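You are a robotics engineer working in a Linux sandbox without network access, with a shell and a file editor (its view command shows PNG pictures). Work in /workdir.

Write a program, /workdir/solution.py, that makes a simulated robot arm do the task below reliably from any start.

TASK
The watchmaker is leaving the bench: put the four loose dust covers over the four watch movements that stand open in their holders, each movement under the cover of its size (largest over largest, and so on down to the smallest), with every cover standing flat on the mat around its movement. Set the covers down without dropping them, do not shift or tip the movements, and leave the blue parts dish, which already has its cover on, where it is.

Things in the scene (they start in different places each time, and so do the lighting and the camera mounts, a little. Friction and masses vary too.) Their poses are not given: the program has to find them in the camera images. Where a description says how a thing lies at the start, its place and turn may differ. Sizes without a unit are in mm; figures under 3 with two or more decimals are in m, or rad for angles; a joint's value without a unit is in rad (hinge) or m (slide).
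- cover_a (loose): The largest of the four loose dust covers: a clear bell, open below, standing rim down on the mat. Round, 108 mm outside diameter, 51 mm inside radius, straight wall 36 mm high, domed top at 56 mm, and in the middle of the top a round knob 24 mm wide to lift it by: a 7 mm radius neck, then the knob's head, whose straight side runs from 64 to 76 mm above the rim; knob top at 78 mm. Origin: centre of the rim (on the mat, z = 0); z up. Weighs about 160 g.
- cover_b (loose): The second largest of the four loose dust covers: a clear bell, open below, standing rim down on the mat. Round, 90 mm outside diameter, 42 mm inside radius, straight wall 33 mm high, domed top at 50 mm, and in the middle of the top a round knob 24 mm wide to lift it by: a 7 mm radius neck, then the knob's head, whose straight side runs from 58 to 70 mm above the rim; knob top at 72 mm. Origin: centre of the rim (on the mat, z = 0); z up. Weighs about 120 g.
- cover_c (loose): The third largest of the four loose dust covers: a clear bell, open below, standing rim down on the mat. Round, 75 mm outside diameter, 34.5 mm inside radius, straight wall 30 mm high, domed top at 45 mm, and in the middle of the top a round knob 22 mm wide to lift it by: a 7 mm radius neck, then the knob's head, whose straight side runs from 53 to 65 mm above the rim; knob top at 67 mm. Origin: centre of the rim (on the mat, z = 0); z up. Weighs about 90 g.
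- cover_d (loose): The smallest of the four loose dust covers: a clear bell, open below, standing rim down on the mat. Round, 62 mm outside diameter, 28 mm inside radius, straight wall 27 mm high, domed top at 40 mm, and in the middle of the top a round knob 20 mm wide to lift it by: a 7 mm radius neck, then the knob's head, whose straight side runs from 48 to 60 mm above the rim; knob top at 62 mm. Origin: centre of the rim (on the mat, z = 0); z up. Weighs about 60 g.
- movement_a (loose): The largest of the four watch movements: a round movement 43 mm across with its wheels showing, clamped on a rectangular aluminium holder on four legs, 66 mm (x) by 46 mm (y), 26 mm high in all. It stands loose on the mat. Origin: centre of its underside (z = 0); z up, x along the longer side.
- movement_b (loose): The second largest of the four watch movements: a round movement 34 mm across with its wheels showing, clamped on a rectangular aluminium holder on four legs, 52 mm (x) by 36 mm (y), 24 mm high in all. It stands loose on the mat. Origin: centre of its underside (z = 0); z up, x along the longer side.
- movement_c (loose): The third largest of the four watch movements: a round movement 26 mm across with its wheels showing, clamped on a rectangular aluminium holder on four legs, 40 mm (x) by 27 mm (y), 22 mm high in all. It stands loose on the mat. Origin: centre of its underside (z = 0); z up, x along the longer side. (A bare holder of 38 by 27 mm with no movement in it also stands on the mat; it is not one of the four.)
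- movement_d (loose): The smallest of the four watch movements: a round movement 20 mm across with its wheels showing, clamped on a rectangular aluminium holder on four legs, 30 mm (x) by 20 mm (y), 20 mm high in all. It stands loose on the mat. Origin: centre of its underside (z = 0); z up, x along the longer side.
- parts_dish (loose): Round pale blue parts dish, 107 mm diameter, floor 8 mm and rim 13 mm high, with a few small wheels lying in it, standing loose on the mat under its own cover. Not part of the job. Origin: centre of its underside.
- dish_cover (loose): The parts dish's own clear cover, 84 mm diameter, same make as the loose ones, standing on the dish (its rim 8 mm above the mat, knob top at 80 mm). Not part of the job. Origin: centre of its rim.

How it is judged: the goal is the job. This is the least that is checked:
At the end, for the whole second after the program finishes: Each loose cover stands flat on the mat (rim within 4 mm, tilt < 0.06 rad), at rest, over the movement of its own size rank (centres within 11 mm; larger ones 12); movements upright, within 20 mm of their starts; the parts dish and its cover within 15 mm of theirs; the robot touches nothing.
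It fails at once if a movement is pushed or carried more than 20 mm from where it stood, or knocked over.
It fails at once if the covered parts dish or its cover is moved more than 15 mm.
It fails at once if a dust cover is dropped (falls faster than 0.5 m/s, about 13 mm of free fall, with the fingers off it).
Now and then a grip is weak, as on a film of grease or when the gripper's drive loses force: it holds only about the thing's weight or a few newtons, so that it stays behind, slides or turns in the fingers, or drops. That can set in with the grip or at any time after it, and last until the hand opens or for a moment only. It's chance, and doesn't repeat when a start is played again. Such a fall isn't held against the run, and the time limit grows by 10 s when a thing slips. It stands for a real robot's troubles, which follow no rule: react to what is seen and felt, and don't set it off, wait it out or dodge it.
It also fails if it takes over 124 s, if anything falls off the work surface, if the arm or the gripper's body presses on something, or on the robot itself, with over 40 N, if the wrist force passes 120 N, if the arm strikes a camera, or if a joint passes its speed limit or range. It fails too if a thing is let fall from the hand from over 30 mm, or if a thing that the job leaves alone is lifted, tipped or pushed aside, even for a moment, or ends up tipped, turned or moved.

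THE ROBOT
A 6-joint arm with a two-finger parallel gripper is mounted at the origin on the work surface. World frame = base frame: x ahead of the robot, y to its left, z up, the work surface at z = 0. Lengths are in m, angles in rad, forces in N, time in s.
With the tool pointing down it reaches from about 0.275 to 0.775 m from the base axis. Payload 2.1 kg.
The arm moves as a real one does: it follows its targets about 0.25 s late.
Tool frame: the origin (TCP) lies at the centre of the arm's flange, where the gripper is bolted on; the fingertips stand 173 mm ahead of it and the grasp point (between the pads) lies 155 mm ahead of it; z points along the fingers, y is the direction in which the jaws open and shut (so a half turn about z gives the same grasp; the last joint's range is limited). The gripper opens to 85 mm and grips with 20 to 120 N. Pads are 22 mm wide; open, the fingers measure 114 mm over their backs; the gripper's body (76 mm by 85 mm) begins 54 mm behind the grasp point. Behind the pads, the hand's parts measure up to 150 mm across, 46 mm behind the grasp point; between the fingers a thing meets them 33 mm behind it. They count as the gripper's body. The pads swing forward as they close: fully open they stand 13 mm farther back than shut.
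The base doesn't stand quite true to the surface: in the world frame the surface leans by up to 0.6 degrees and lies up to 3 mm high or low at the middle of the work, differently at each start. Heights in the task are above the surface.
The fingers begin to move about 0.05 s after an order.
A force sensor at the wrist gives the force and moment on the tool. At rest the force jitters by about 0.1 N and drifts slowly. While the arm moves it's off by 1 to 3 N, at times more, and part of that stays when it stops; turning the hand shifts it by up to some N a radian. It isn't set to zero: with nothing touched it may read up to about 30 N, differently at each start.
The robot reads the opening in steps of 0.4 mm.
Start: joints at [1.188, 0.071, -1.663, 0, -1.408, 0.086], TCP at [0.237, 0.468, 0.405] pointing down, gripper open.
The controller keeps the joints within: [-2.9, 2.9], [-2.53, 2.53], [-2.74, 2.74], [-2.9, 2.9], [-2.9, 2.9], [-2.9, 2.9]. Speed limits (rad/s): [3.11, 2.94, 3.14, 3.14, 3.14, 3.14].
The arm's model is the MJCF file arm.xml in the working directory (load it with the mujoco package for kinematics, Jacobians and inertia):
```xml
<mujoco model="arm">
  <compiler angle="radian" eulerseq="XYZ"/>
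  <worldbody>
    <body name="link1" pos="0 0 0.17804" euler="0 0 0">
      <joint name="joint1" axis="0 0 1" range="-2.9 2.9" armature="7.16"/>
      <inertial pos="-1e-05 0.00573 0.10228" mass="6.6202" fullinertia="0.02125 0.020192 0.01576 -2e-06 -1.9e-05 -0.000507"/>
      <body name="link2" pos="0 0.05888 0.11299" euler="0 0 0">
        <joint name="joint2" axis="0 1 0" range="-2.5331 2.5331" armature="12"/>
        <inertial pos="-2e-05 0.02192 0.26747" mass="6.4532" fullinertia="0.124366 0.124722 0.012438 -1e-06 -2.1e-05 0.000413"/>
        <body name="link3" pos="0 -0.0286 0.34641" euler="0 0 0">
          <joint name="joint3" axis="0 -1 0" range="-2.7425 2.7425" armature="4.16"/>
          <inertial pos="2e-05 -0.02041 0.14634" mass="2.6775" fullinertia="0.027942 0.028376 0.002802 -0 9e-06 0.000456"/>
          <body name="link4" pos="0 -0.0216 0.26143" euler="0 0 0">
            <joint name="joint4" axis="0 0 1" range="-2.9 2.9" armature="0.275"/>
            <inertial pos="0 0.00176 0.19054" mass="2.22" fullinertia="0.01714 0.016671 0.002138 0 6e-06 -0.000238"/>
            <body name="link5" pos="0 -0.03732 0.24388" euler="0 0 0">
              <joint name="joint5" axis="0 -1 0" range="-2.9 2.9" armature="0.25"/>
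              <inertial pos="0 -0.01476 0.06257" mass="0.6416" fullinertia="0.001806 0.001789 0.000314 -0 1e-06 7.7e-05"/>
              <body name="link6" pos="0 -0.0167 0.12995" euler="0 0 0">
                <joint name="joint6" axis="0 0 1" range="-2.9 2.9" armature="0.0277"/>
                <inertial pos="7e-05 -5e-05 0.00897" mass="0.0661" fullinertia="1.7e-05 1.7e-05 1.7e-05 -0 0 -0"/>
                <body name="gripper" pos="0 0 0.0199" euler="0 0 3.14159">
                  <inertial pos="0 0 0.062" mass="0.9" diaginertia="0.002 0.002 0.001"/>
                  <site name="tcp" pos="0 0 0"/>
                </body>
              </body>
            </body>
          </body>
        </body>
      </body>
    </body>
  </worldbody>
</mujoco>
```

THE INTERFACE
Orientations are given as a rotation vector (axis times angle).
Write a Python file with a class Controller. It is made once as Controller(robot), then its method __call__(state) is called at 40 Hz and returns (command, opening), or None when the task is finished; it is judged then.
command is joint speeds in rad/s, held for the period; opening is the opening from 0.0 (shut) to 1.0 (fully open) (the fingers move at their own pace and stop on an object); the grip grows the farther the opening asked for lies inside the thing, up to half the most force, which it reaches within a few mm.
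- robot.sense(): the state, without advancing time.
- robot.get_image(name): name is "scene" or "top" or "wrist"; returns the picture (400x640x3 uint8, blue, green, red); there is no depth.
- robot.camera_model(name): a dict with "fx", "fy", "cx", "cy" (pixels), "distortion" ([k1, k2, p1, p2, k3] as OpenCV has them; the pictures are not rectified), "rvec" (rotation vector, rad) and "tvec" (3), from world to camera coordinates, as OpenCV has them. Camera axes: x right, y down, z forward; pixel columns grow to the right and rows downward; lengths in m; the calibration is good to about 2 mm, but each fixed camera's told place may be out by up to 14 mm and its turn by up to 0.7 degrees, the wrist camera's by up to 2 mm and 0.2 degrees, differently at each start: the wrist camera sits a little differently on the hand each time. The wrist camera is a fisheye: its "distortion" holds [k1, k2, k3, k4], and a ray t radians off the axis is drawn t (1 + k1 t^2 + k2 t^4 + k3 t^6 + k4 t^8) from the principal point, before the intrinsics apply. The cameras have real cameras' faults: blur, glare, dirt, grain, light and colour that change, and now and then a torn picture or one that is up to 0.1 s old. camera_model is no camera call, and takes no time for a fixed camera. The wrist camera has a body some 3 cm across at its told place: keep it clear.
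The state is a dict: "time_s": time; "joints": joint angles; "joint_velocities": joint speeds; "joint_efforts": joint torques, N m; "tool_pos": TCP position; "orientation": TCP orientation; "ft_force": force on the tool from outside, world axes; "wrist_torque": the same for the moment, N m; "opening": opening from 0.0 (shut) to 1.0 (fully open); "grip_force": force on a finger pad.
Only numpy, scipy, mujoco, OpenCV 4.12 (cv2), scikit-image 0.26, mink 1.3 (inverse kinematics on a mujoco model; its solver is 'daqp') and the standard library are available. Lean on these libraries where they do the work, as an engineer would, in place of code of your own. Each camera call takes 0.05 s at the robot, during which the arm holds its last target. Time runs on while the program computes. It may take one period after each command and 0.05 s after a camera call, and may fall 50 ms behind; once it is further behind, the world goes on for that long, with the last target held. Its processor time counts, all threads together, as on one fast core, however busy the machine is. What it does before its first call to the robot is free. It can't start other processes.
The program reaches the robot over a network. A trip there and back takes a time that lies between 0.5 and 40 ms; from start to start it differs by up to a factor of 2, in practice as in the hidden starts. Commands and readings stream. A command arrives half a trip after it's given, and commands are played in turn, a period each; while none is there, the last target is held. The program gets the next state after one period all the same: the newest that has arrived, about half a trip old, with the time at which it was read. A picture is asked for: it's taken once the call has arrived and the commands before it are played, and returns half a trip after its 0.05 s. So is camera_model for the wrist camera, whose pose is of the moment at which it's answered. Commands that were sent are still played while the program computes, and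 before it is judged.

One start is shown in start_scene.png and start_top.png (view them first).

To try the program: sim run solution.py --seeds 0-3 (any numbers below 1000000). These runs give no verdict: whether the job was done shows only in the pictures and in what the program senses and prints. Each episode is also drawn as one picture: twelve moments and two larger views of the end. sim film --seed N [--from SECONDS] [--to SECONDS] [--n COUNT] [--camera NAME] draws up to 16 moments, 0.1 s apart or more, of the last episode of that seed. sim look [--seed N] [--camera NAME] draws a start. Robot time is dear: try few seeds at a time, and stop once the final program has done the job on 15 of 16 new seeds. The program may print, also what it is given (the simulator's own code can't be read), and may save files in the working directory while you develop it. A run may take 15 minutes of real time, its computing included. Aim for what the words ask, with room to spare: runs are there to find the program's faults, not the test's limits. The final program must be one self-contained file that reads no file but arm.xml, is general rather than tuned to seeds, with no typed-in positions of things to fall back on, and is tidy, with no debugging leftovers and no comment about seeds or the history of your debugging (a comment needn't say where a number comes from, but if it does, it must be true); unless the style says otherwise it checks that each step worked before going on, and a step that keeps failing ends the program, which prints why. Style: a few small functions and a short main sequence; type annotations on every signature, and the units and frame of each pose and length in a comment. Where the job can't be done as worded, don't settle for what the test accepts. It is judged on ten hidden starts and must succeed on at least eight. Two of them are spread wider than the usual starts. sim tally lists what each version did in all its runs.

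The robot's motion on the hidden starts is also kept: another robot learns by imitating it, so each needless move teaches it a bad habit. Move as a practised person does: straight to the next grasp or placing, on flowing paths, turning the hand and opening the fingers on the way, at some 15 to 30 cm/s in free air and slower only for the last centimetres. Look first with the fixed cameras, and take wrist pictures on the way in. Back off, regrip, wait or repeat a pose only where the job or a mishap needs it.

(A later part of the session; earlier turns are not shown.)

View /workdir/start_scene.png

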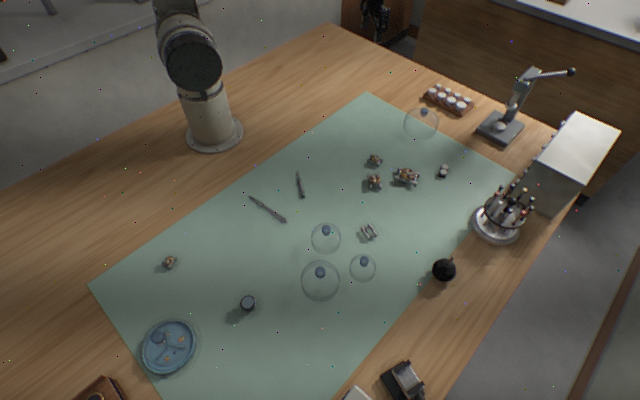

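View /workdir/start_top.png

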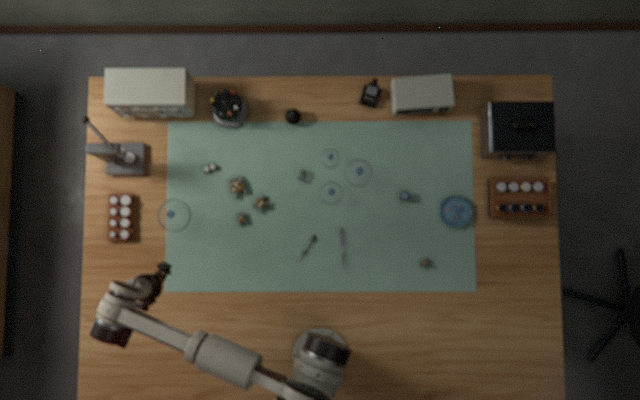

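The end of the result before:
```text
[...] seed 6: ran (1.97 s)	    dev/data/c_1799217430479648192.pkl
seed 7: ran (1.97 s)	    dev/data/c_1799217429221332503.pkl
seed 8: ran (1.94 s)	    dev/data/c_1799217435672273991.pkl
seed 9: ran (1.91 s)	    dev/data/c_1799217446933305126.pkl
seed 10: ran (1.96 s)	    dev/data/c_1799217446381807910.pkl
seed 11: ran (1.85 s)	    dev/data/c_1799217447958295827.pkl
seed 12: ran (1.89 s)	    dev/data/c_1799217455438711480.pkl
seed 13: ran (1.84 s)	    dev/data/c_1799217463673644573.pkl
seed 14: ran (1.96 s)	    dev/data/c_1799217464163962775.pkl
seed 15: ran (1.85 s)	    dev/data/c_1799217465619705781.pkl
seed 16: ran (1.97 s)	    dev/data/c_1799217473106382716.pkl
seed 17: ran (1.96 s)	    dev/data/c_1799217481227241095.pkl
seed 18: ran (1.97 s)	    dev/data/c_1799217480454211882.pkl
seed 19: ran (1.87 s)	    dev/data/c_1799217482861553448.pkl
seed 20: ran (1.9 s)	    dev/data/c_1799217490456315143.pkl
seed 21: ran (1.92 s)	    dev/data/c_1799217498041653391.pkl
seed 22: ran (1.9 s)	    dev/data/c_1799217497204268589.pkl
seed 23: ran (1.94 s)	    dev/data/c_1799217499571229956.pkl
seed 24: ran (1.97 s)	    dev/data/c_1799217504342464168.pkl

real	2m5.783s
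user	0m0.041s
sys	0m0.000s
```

```bash
cd /workdir; grep -E "^seed.*ran|pkl" dev/cap.log | paste - - | while read a s b c d f; do mv $f dev/data/c${s%:}.pkl; done
cat > dev/b.py <<'E'
import pickle,numpy as np,cv2
def ortho(im,c,z,res=.002):
    x=np.arange(.82,.12,-res);y=np.arange(.62,-.62,-res)
    X,Y=np.meshgrid(x,y,indexing='ij');P=np.stack([X,Y,X*0+z],-1).reshape(-1,3)
    K=np.array([[c['fx'],0,c['cx']],[0,c['fy'],c['cy']],[0,0,1]])
    uv=cv2.projectPoints(P,c['rvec'],c['tvec'],K,c['distortion'])[0].reshape(*X.shape,2).astype('f4')
    return cv2.remap(im,uv,None,cv2.INTER_CUBIC)
for k in range(4):
  rows=[]
  for s in range(1+6*k,7+6*k):
    P=pickle.load(open(f'dev/data/c{s}.pkl','rb'))['pics']
    r=[]
    for n in('top','scene'):
        Q=[p for p in P if p['name']==n]
        r.append(ortho(np.median([p['im'] for p in Q],0).astype('u1'),Q[0]['cam'],0.0))
    r.append(cv2.resize(P[-1]['im'],(560,r[0].shape[0])))
    r=np.hstack(r);cv2.putText(r,str(s),(5,25),0,.9,(0,255,255),2);rows.append(r)
  cv2.imwrite(f'o{k}.png',np.vstack(rows))
E
python dev/b.py
```

View /workdir/o0.png

View /workdir/o1.png

View /workdir/o2.png

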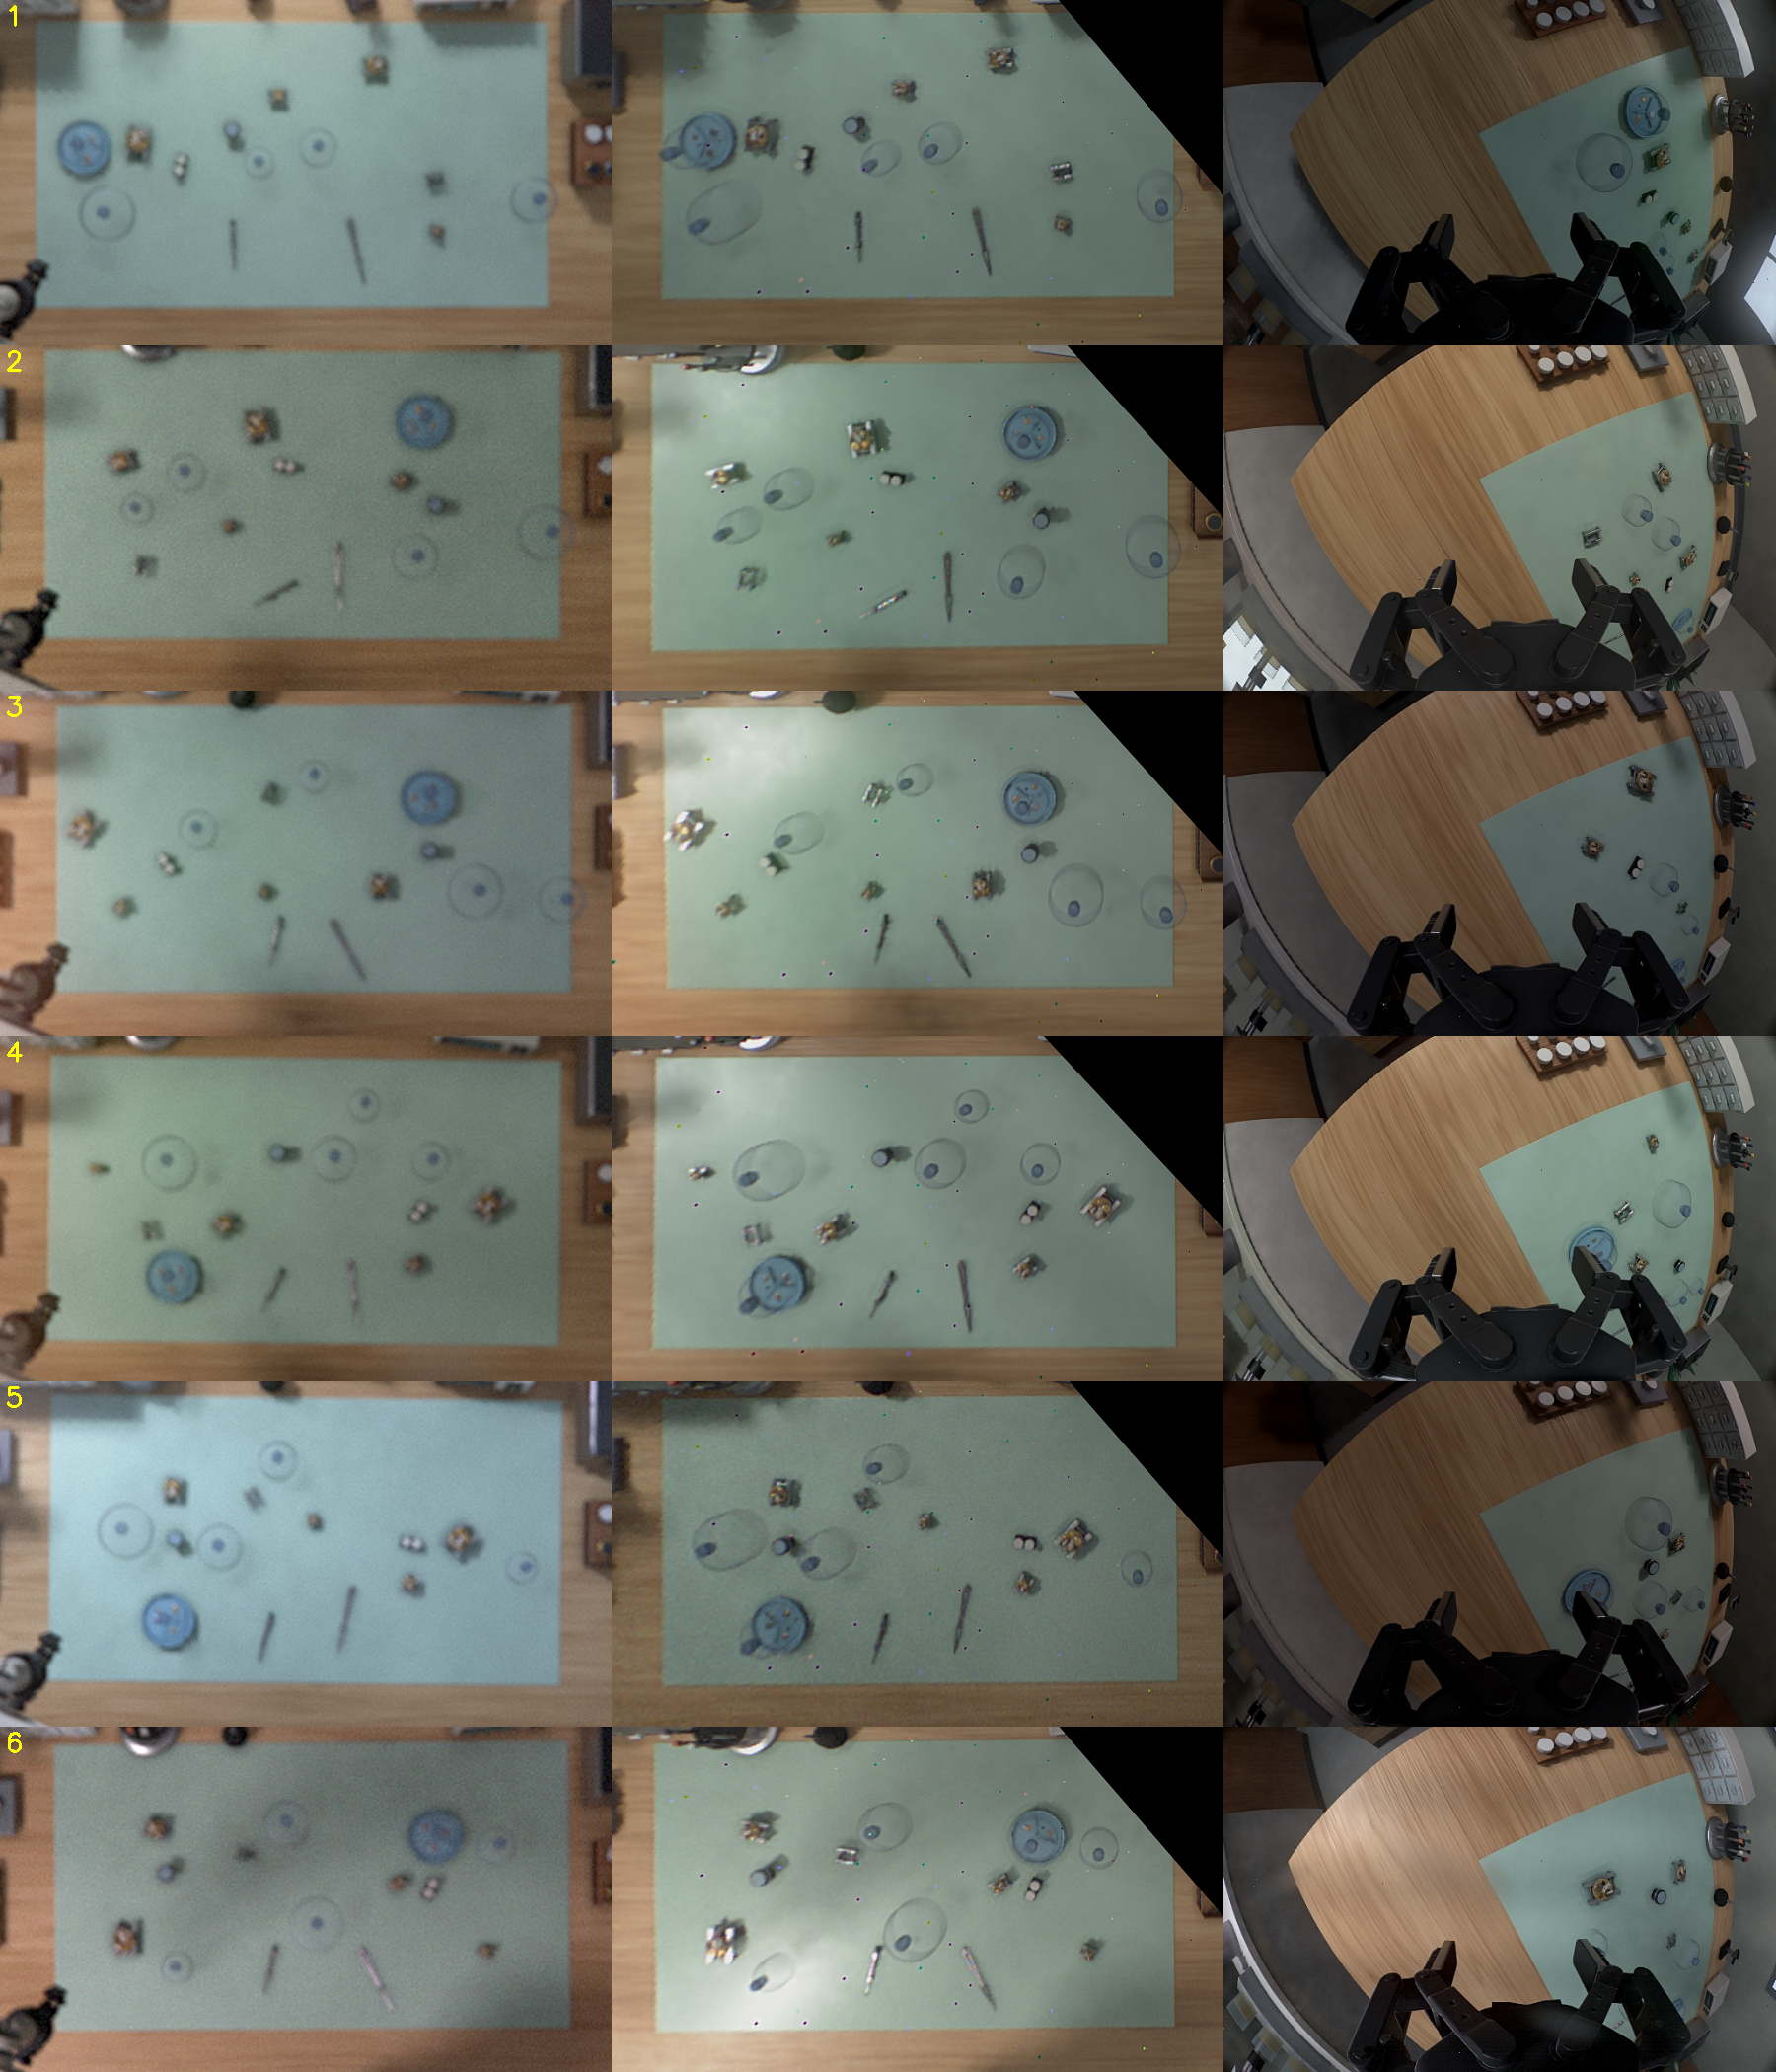

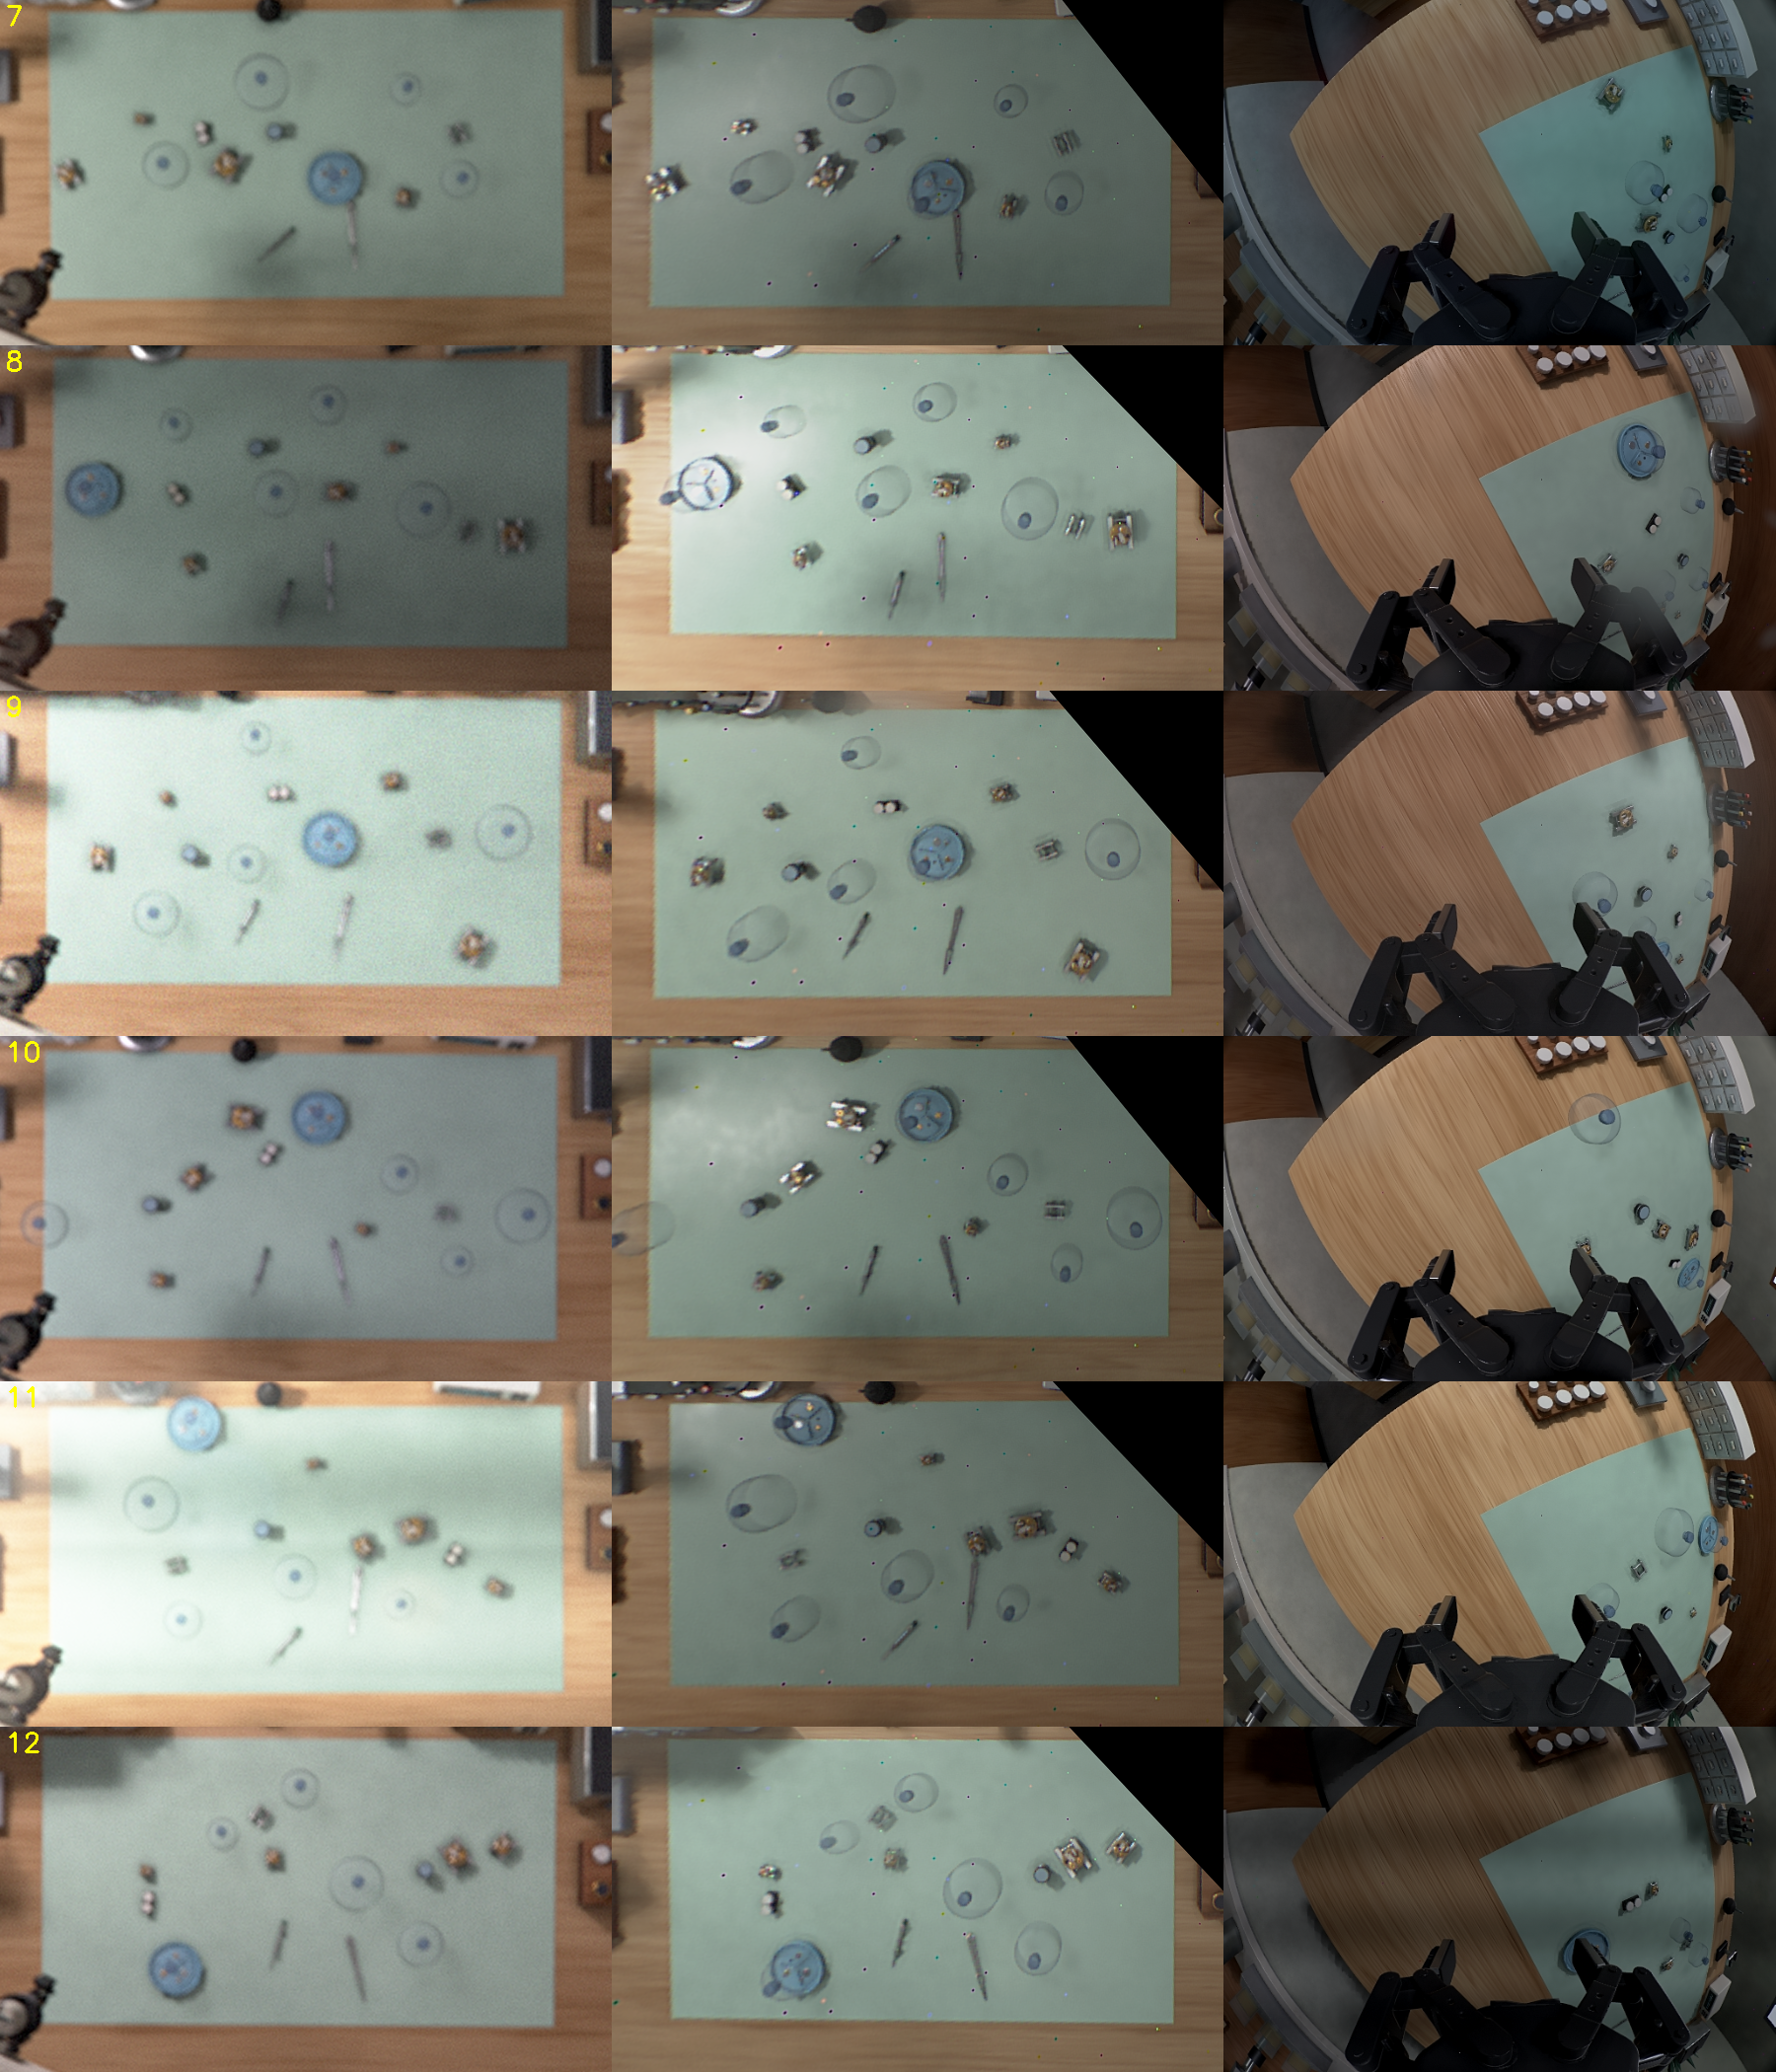

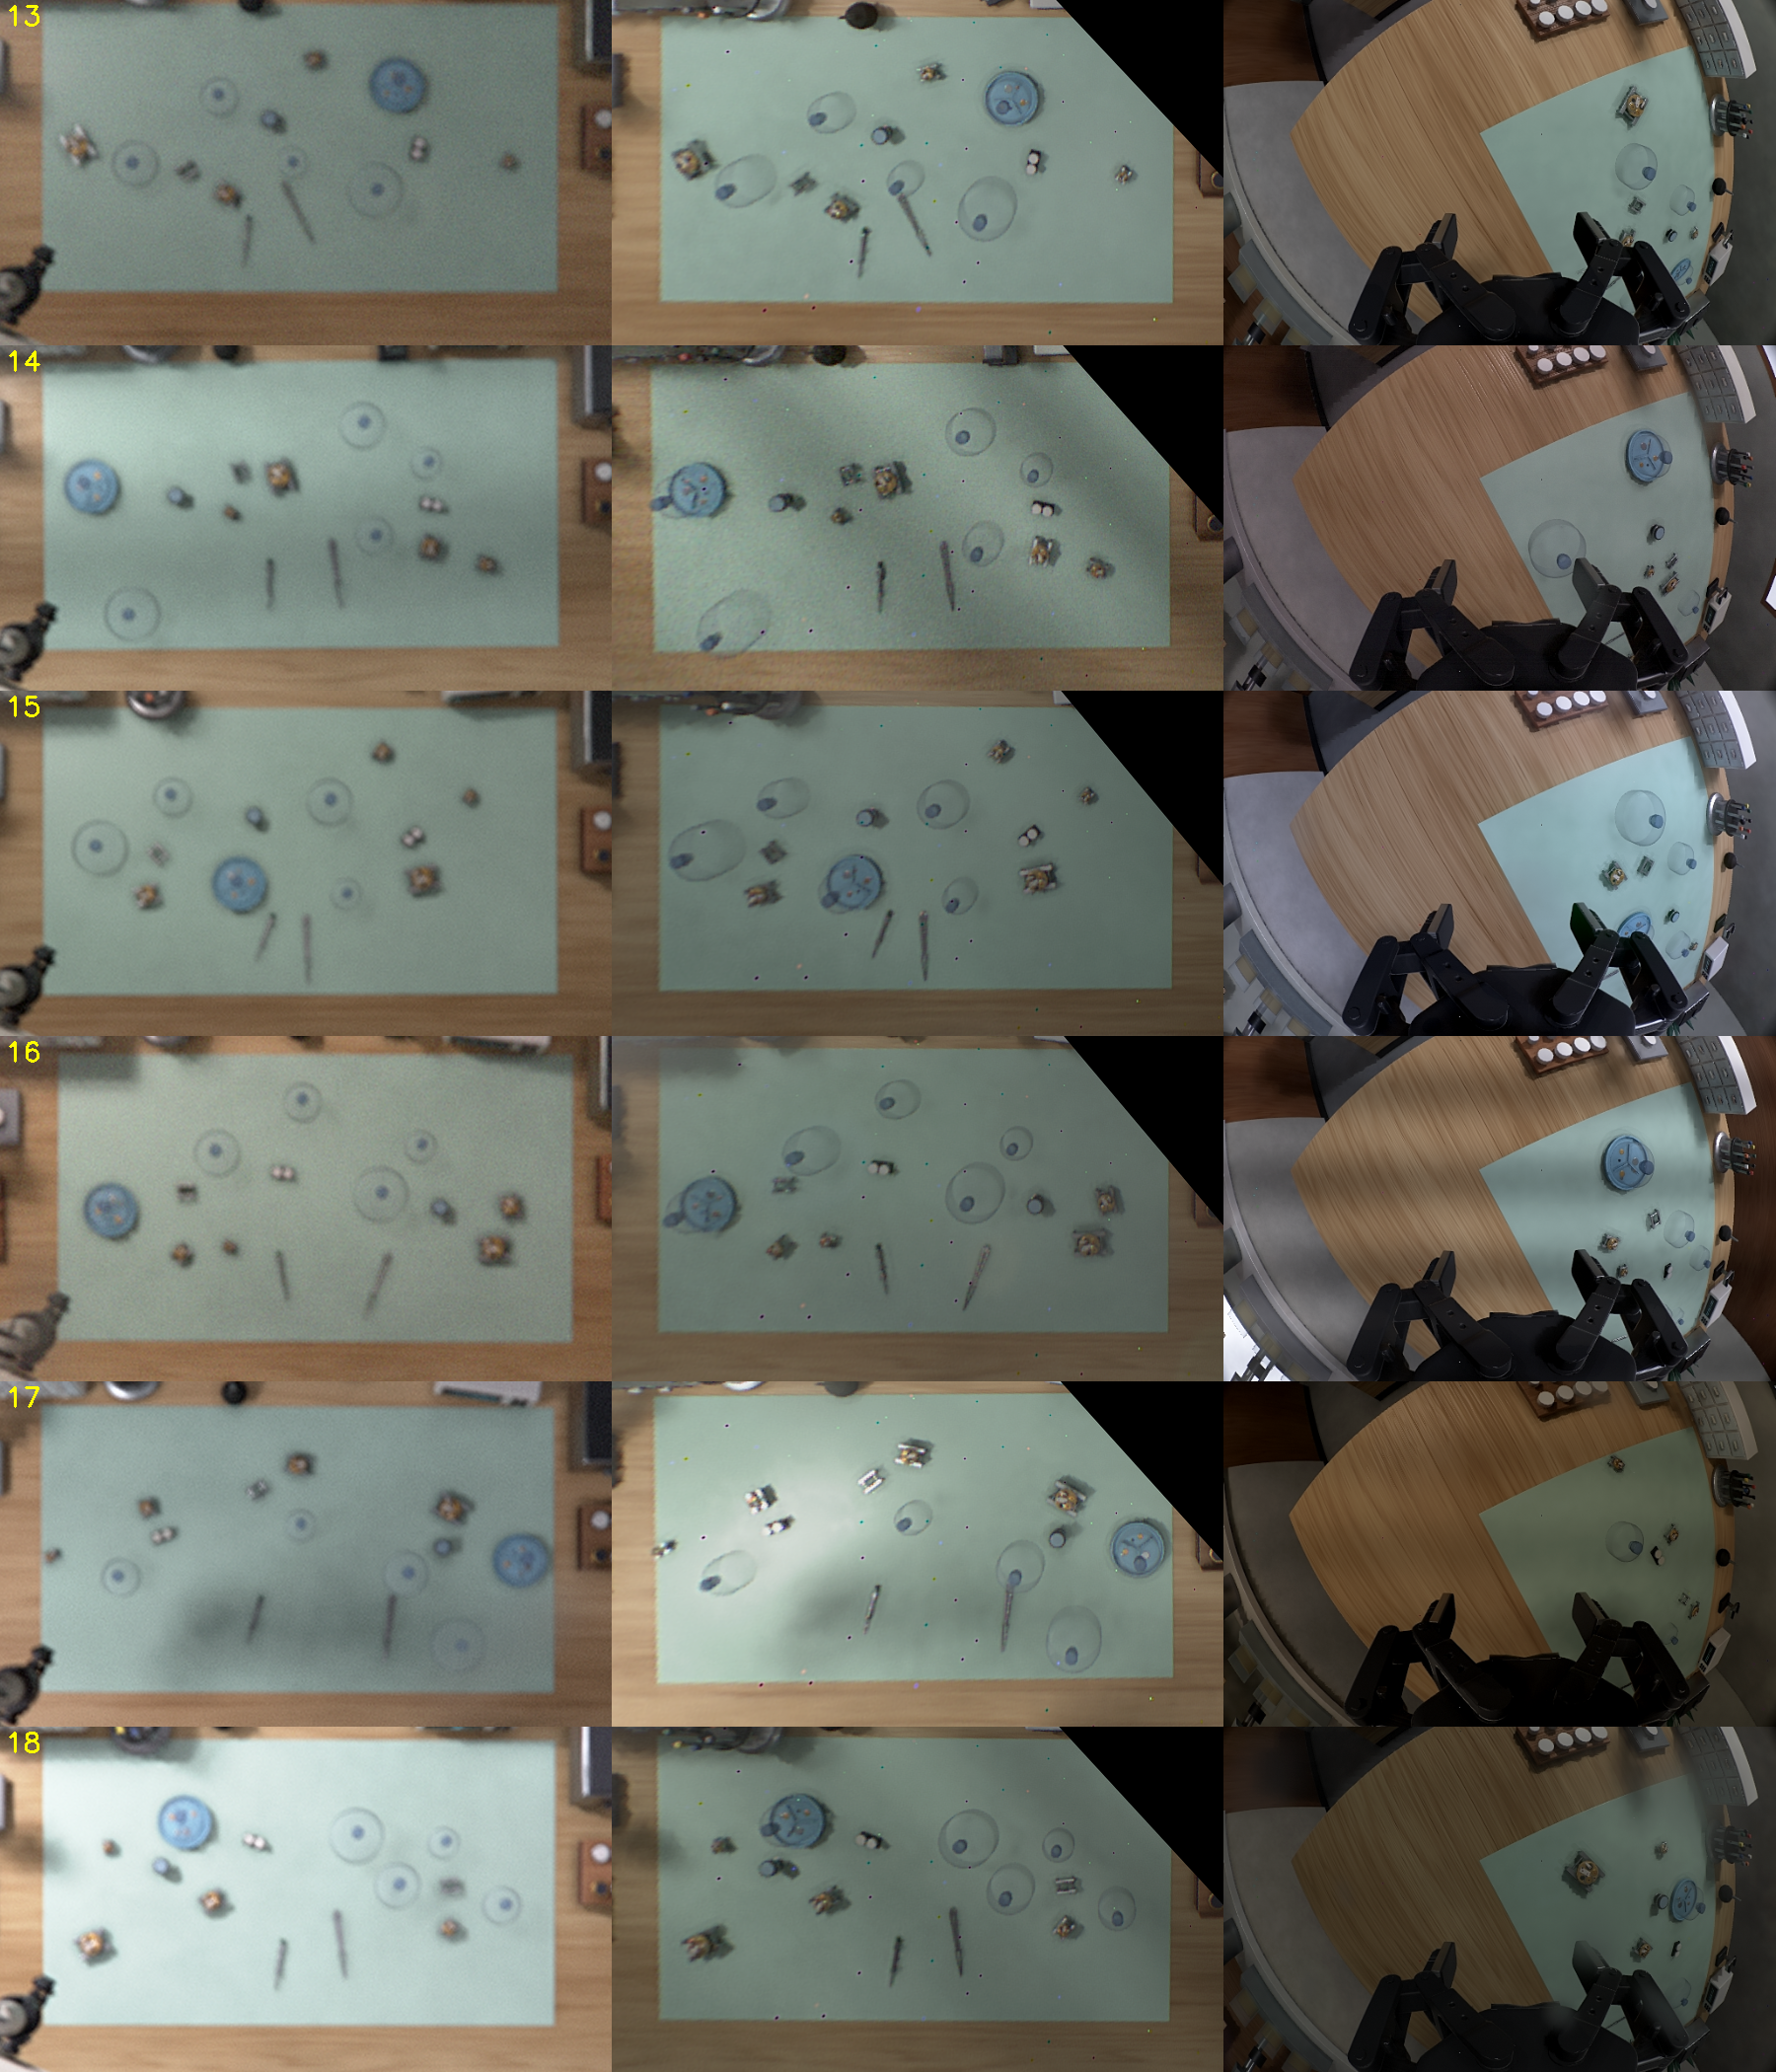

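```bash
cd /workdir; cat > dev/c.py <<'E'
import pickle,glob,numpy as np,cv2
D=pickle.load(open(glob.glob('dev/data/p0*')[0],'rb'))
W=[p['im'] for p in D['pics'] if p['name']=='wrist']
def cr(im,x,y,h=40): return cv2.resize(im[y-h:y+h,x-h:x+h],None,fx=200/h,fy=200/h,interpolation=cv2.INTER_CUBIC)
def w(s): return pickle.load(open(f'dev/data/c{s}.pkl','rb'))['pics'][-1]['im']
a=[cr(W[21],216,150),cr(W[14],348,240),cr(W[14],380,295,20),cr(W[21],392,208,25)]
b=[cr(W[7],368,135,55),cr(W[14],450,212),cr(w(6),438,186),cr(w(18),418,162)]
cv2.imwrite('m.png',np.vstack([np.hstack(a),np.hstack(b)]))
E
python dev/c.py
```

View /workdir/m.png

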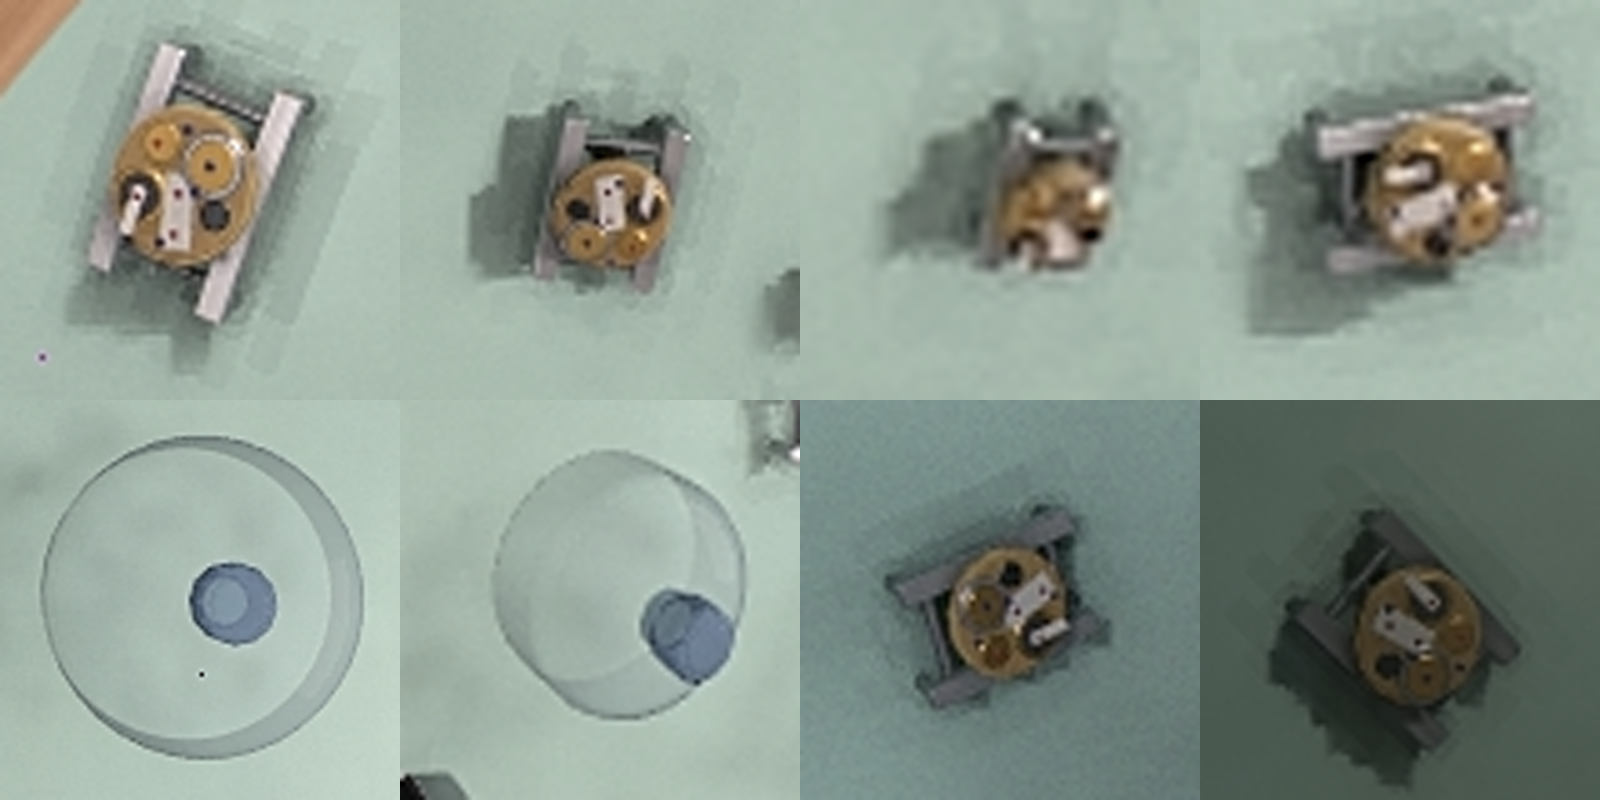

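```bash
cd /workdir; cat > dev/vis.py <<'E'
from __future__ import annotations
from dataclasses import dataclass, field
import cv2, numpy as np
from numpy.lib.stride_tricks import sliding_window_view
from scipy.optimize import linear_sum_assignment
from scipy.spatial.transform import Rotation
from skimage.feature import peak_local_max
Array=np.ndarray
COVER_RADIUS = np.array([54, 45, 37.5, 31]) / 1000
WALL_TOP = np.array([36, 33, 30, 27]) / 1000
DOME_TOP = np.array([56, 50, 45, 40]) / 1000
KNOB_RADIUS = np.array([12, 12, 11, 10]) / 1000
KNOB_MIDDLE = np.array([70, 64, 59, 54]) / 1000
DISC_RADIUS = np.array([21.5, 17, 13, 10]) / 1000
MOVEMENT_TOP = np.array([26, 24, 22, 20]) / 1000
DARK=np.float32([-1,-1,-1])/3
BLUE=np.float32([1,-.6,-.4])
BRASS=np.float32([-.8,-.2,1])
GREEN=np.float32([0,1,-1])

@dataclass
class View:
    image: Array
    lens: dict
    rotation: Array
    position: Array
    fisheye: bool=False
    warp: Array=field(default_factory=lambda: np.eye(2,3))
    def project(self, points):
        points=np.c_[points[:,:2]@self.warp[:,:2].T+self.warp[:,2],points[:,2]]
        local=(points-self.position)@self.rotation.T
        l=self.lens
        K=np.array([[l['fx'],0,l['cx']],[0,l['fy'],l['cy']],[0,0,1]])
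        if self.fisheye:
            local[:,2]=np.maximum(local[:,2],1e-3)
            return cv2.fisheye.projectPoints(local[None],np.zeros(3),np.zeros(3),K,l['distortion'])[0][0]
        return cv2.projectPoints(local,np.zeros(3),np.zeros(3),K,l['distortion'])[0][:,0]
    def plan(self, centre, z, half, step):
        n=np.broadcast_to(np.ceil(np.asarray(half)/step/8).astype(int),2)
        axes=[centre[i]+step*(np.arange(-n[i],n[i]+1)*8) for i in (0,1)]
        x,y=np.meshgrid(*axes)
        px=self.project(np.c_[x.ravel(),y.ravel(),np.full(x.size,z)]).reshape(*x.shape,2).astype('f4')
        px=cv2.warpAffine(px,np.diag([8.,8.,1])[:2],tuple(16*n+1))
        return cv2.remap(self.image,px,None,cv2.INTER_LINEAR,borderMode=cv2.BORDER_REPLICATE)
def logim(im): return np.log(im.astype('f4')+8)
def fixed_view(ims,c):
    R=Rotation.from_rotvec(c['rvec']).as_matrix()
    im=np.mean([cv2.medianBlur(i,3) for i in ims],0)
    return View(logim(im),c,R,-R.T@c['tvec'])
def blur(a,s): return cv2.GaussianBlur(a,(0,0),s)
CEN=np.array([.49,0]);HALF=np.array([.32,.62]);STEP=.0025
def register(top,scene):
    st=.004
    a,b=[blur(v.plan(CEN,0,HALF,st)@GREEN,2) for v in (top,scene)]
    seen=View(np.pad(np.ones((380,620),'f4'),10),scene.lens,scene.rotation,scene.position).plan(CEN,0,HALF,st)>.99
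    W=cv2.findTransformECC(a,b,np.eye(2,3,dtype='f4'),cv2.MOTION_AFFINE,(3,40,1e-4),seen.astype('u1'),5)[1]
    o=CEN-st*(np.array(a.shape[::-1])//2)
    scene.warp=np.c_[W[:,:2],o+st*W[:,2]-W[:,:2]@o]
E
cat > dev/d.py <<'E'
import sys,pickle,time;sys.path.insert(0,'dev')
from vis import *
np.set_printoptions(precision=3,suppress=True,linewidth=160)
cv2.setNumThreads(1)
def load(s):
    P=pickle.load(open(f'dev/data/c{s}.pkl','rb'))['pics']
    return [fixed_view([p['im'] for p in P if p['name']==n],[p for p in P if p['name']==n][0]['cam']) for n in('top','scene')]
if __name__=='__main__':
  rows=[]
  for s in range(1,25):
    t,c=load(s);t0=time.time();register(t,c);print(s,time.time()-t0,c.warp.ravel())
    if s in(2,3,6,10,11,17):
        r=[]
        for z,ch,sg in((.063,BLUE,.006),(.02,BRASS,.007)):
            m=[v.plan(CEN,z,HALF,STEP)@ch for v in(t,c)]
            m=[blur(a,sg/STEP)-blur(a,2.5*sg/STEP) for a in m]
            r+= [np.clip(128+a*700,0,255).astype('u1').T[::-1,::-1] for a in m]
        rows.append(np.hstack(r))
  cv2.imwrite('m.png',np.vstack(rows))
E
python dev/d.py
```

View /workdir/m.png

```text
1 0.09772634506225586 [ 1.004 -0.004  0.017  0.007  1.001 -0.032]
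2 0.0864250659942627 [ 0.977 -0.015 -0.014  0.026  0.998 -0.004]
3 0.07221603393554688 [ 0.982 -0.006  0.012  0.008  0.989  0.01 ]
4 0.0872797966003418 [ 1.021 -0.016 -0.014 -0.004  1.021  0.005]
5 0.07369112968444824 [ 1.007 -0.019 -0.004  0.026  1.005 -0.017]
6 0.09228301048278809 [ 1.011 -0.008 -0.005  0.008  1.01   0.016]
7 0.07326555252075195 [ 1.005  0.004 -0.02  -0.017  1.014  0.023]
8 0.08766436576843262 [ 0.991  0.004  0.021  0.003  0.985 -0.004]
9 0.08713626861572266 [ 0.994 -0.01  -0.026  0.017  1.005 -0.003]
10 0.07547545433044434 [ 1.013 -0.007 -0.001  0.014  1.011 -0.002]
11 0.10403800010681152 [ 1.005  0.001  0.009  0.021  0.993 -0.021]
12 0.08792972564697266 [ 0.98   0.001  0.012  0.027  0.98  -0.035]
13 0.0837545394897461 [ 0.978  0.    -0.018  0.015  0.994 -0.017]
14 0.07025814056396484 [ 0.998 -0.002 -0.004  0.022  1.004 -0.006]
15 0.07099318504333496 [ 0.99  -0.001  0.01   0.011  0.998 -0.013]
16 0.08673667907714844 [ 0.988 -0.002  0.021  0.016  0.987  0.02 ]
17 0.08848762512207031 [ 1.007 -0.013  0.02   0.025  1.008 -0.021]
18 0.056802988052368164 [ 0.99  -0.001  0.01   0.01   1.001 -0.01 ]
19 0.09157061576843262 [ 0.999 -0.005 -0.029 -0.008  1.012 -0.006]
20 0.07063126564025879 [0.993 0.013 0.013 0.018 0.987 0.007]
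21 0.08424186706542969 [ 0.999 -0.004 -0.03   0.002  1.013 -0.014]
22 0.08899593353271484 [ 0.997 -0.002 -0.009  0.01   0.992  0.002]
23 0.10333657264709473 [ 1.001 -0.008 -0.007 -0.001  1.001  0.02 ]
24 0.08442044258117676 [ 0.995 -0.003  0.015  0.016  0.994 -0.026]
```

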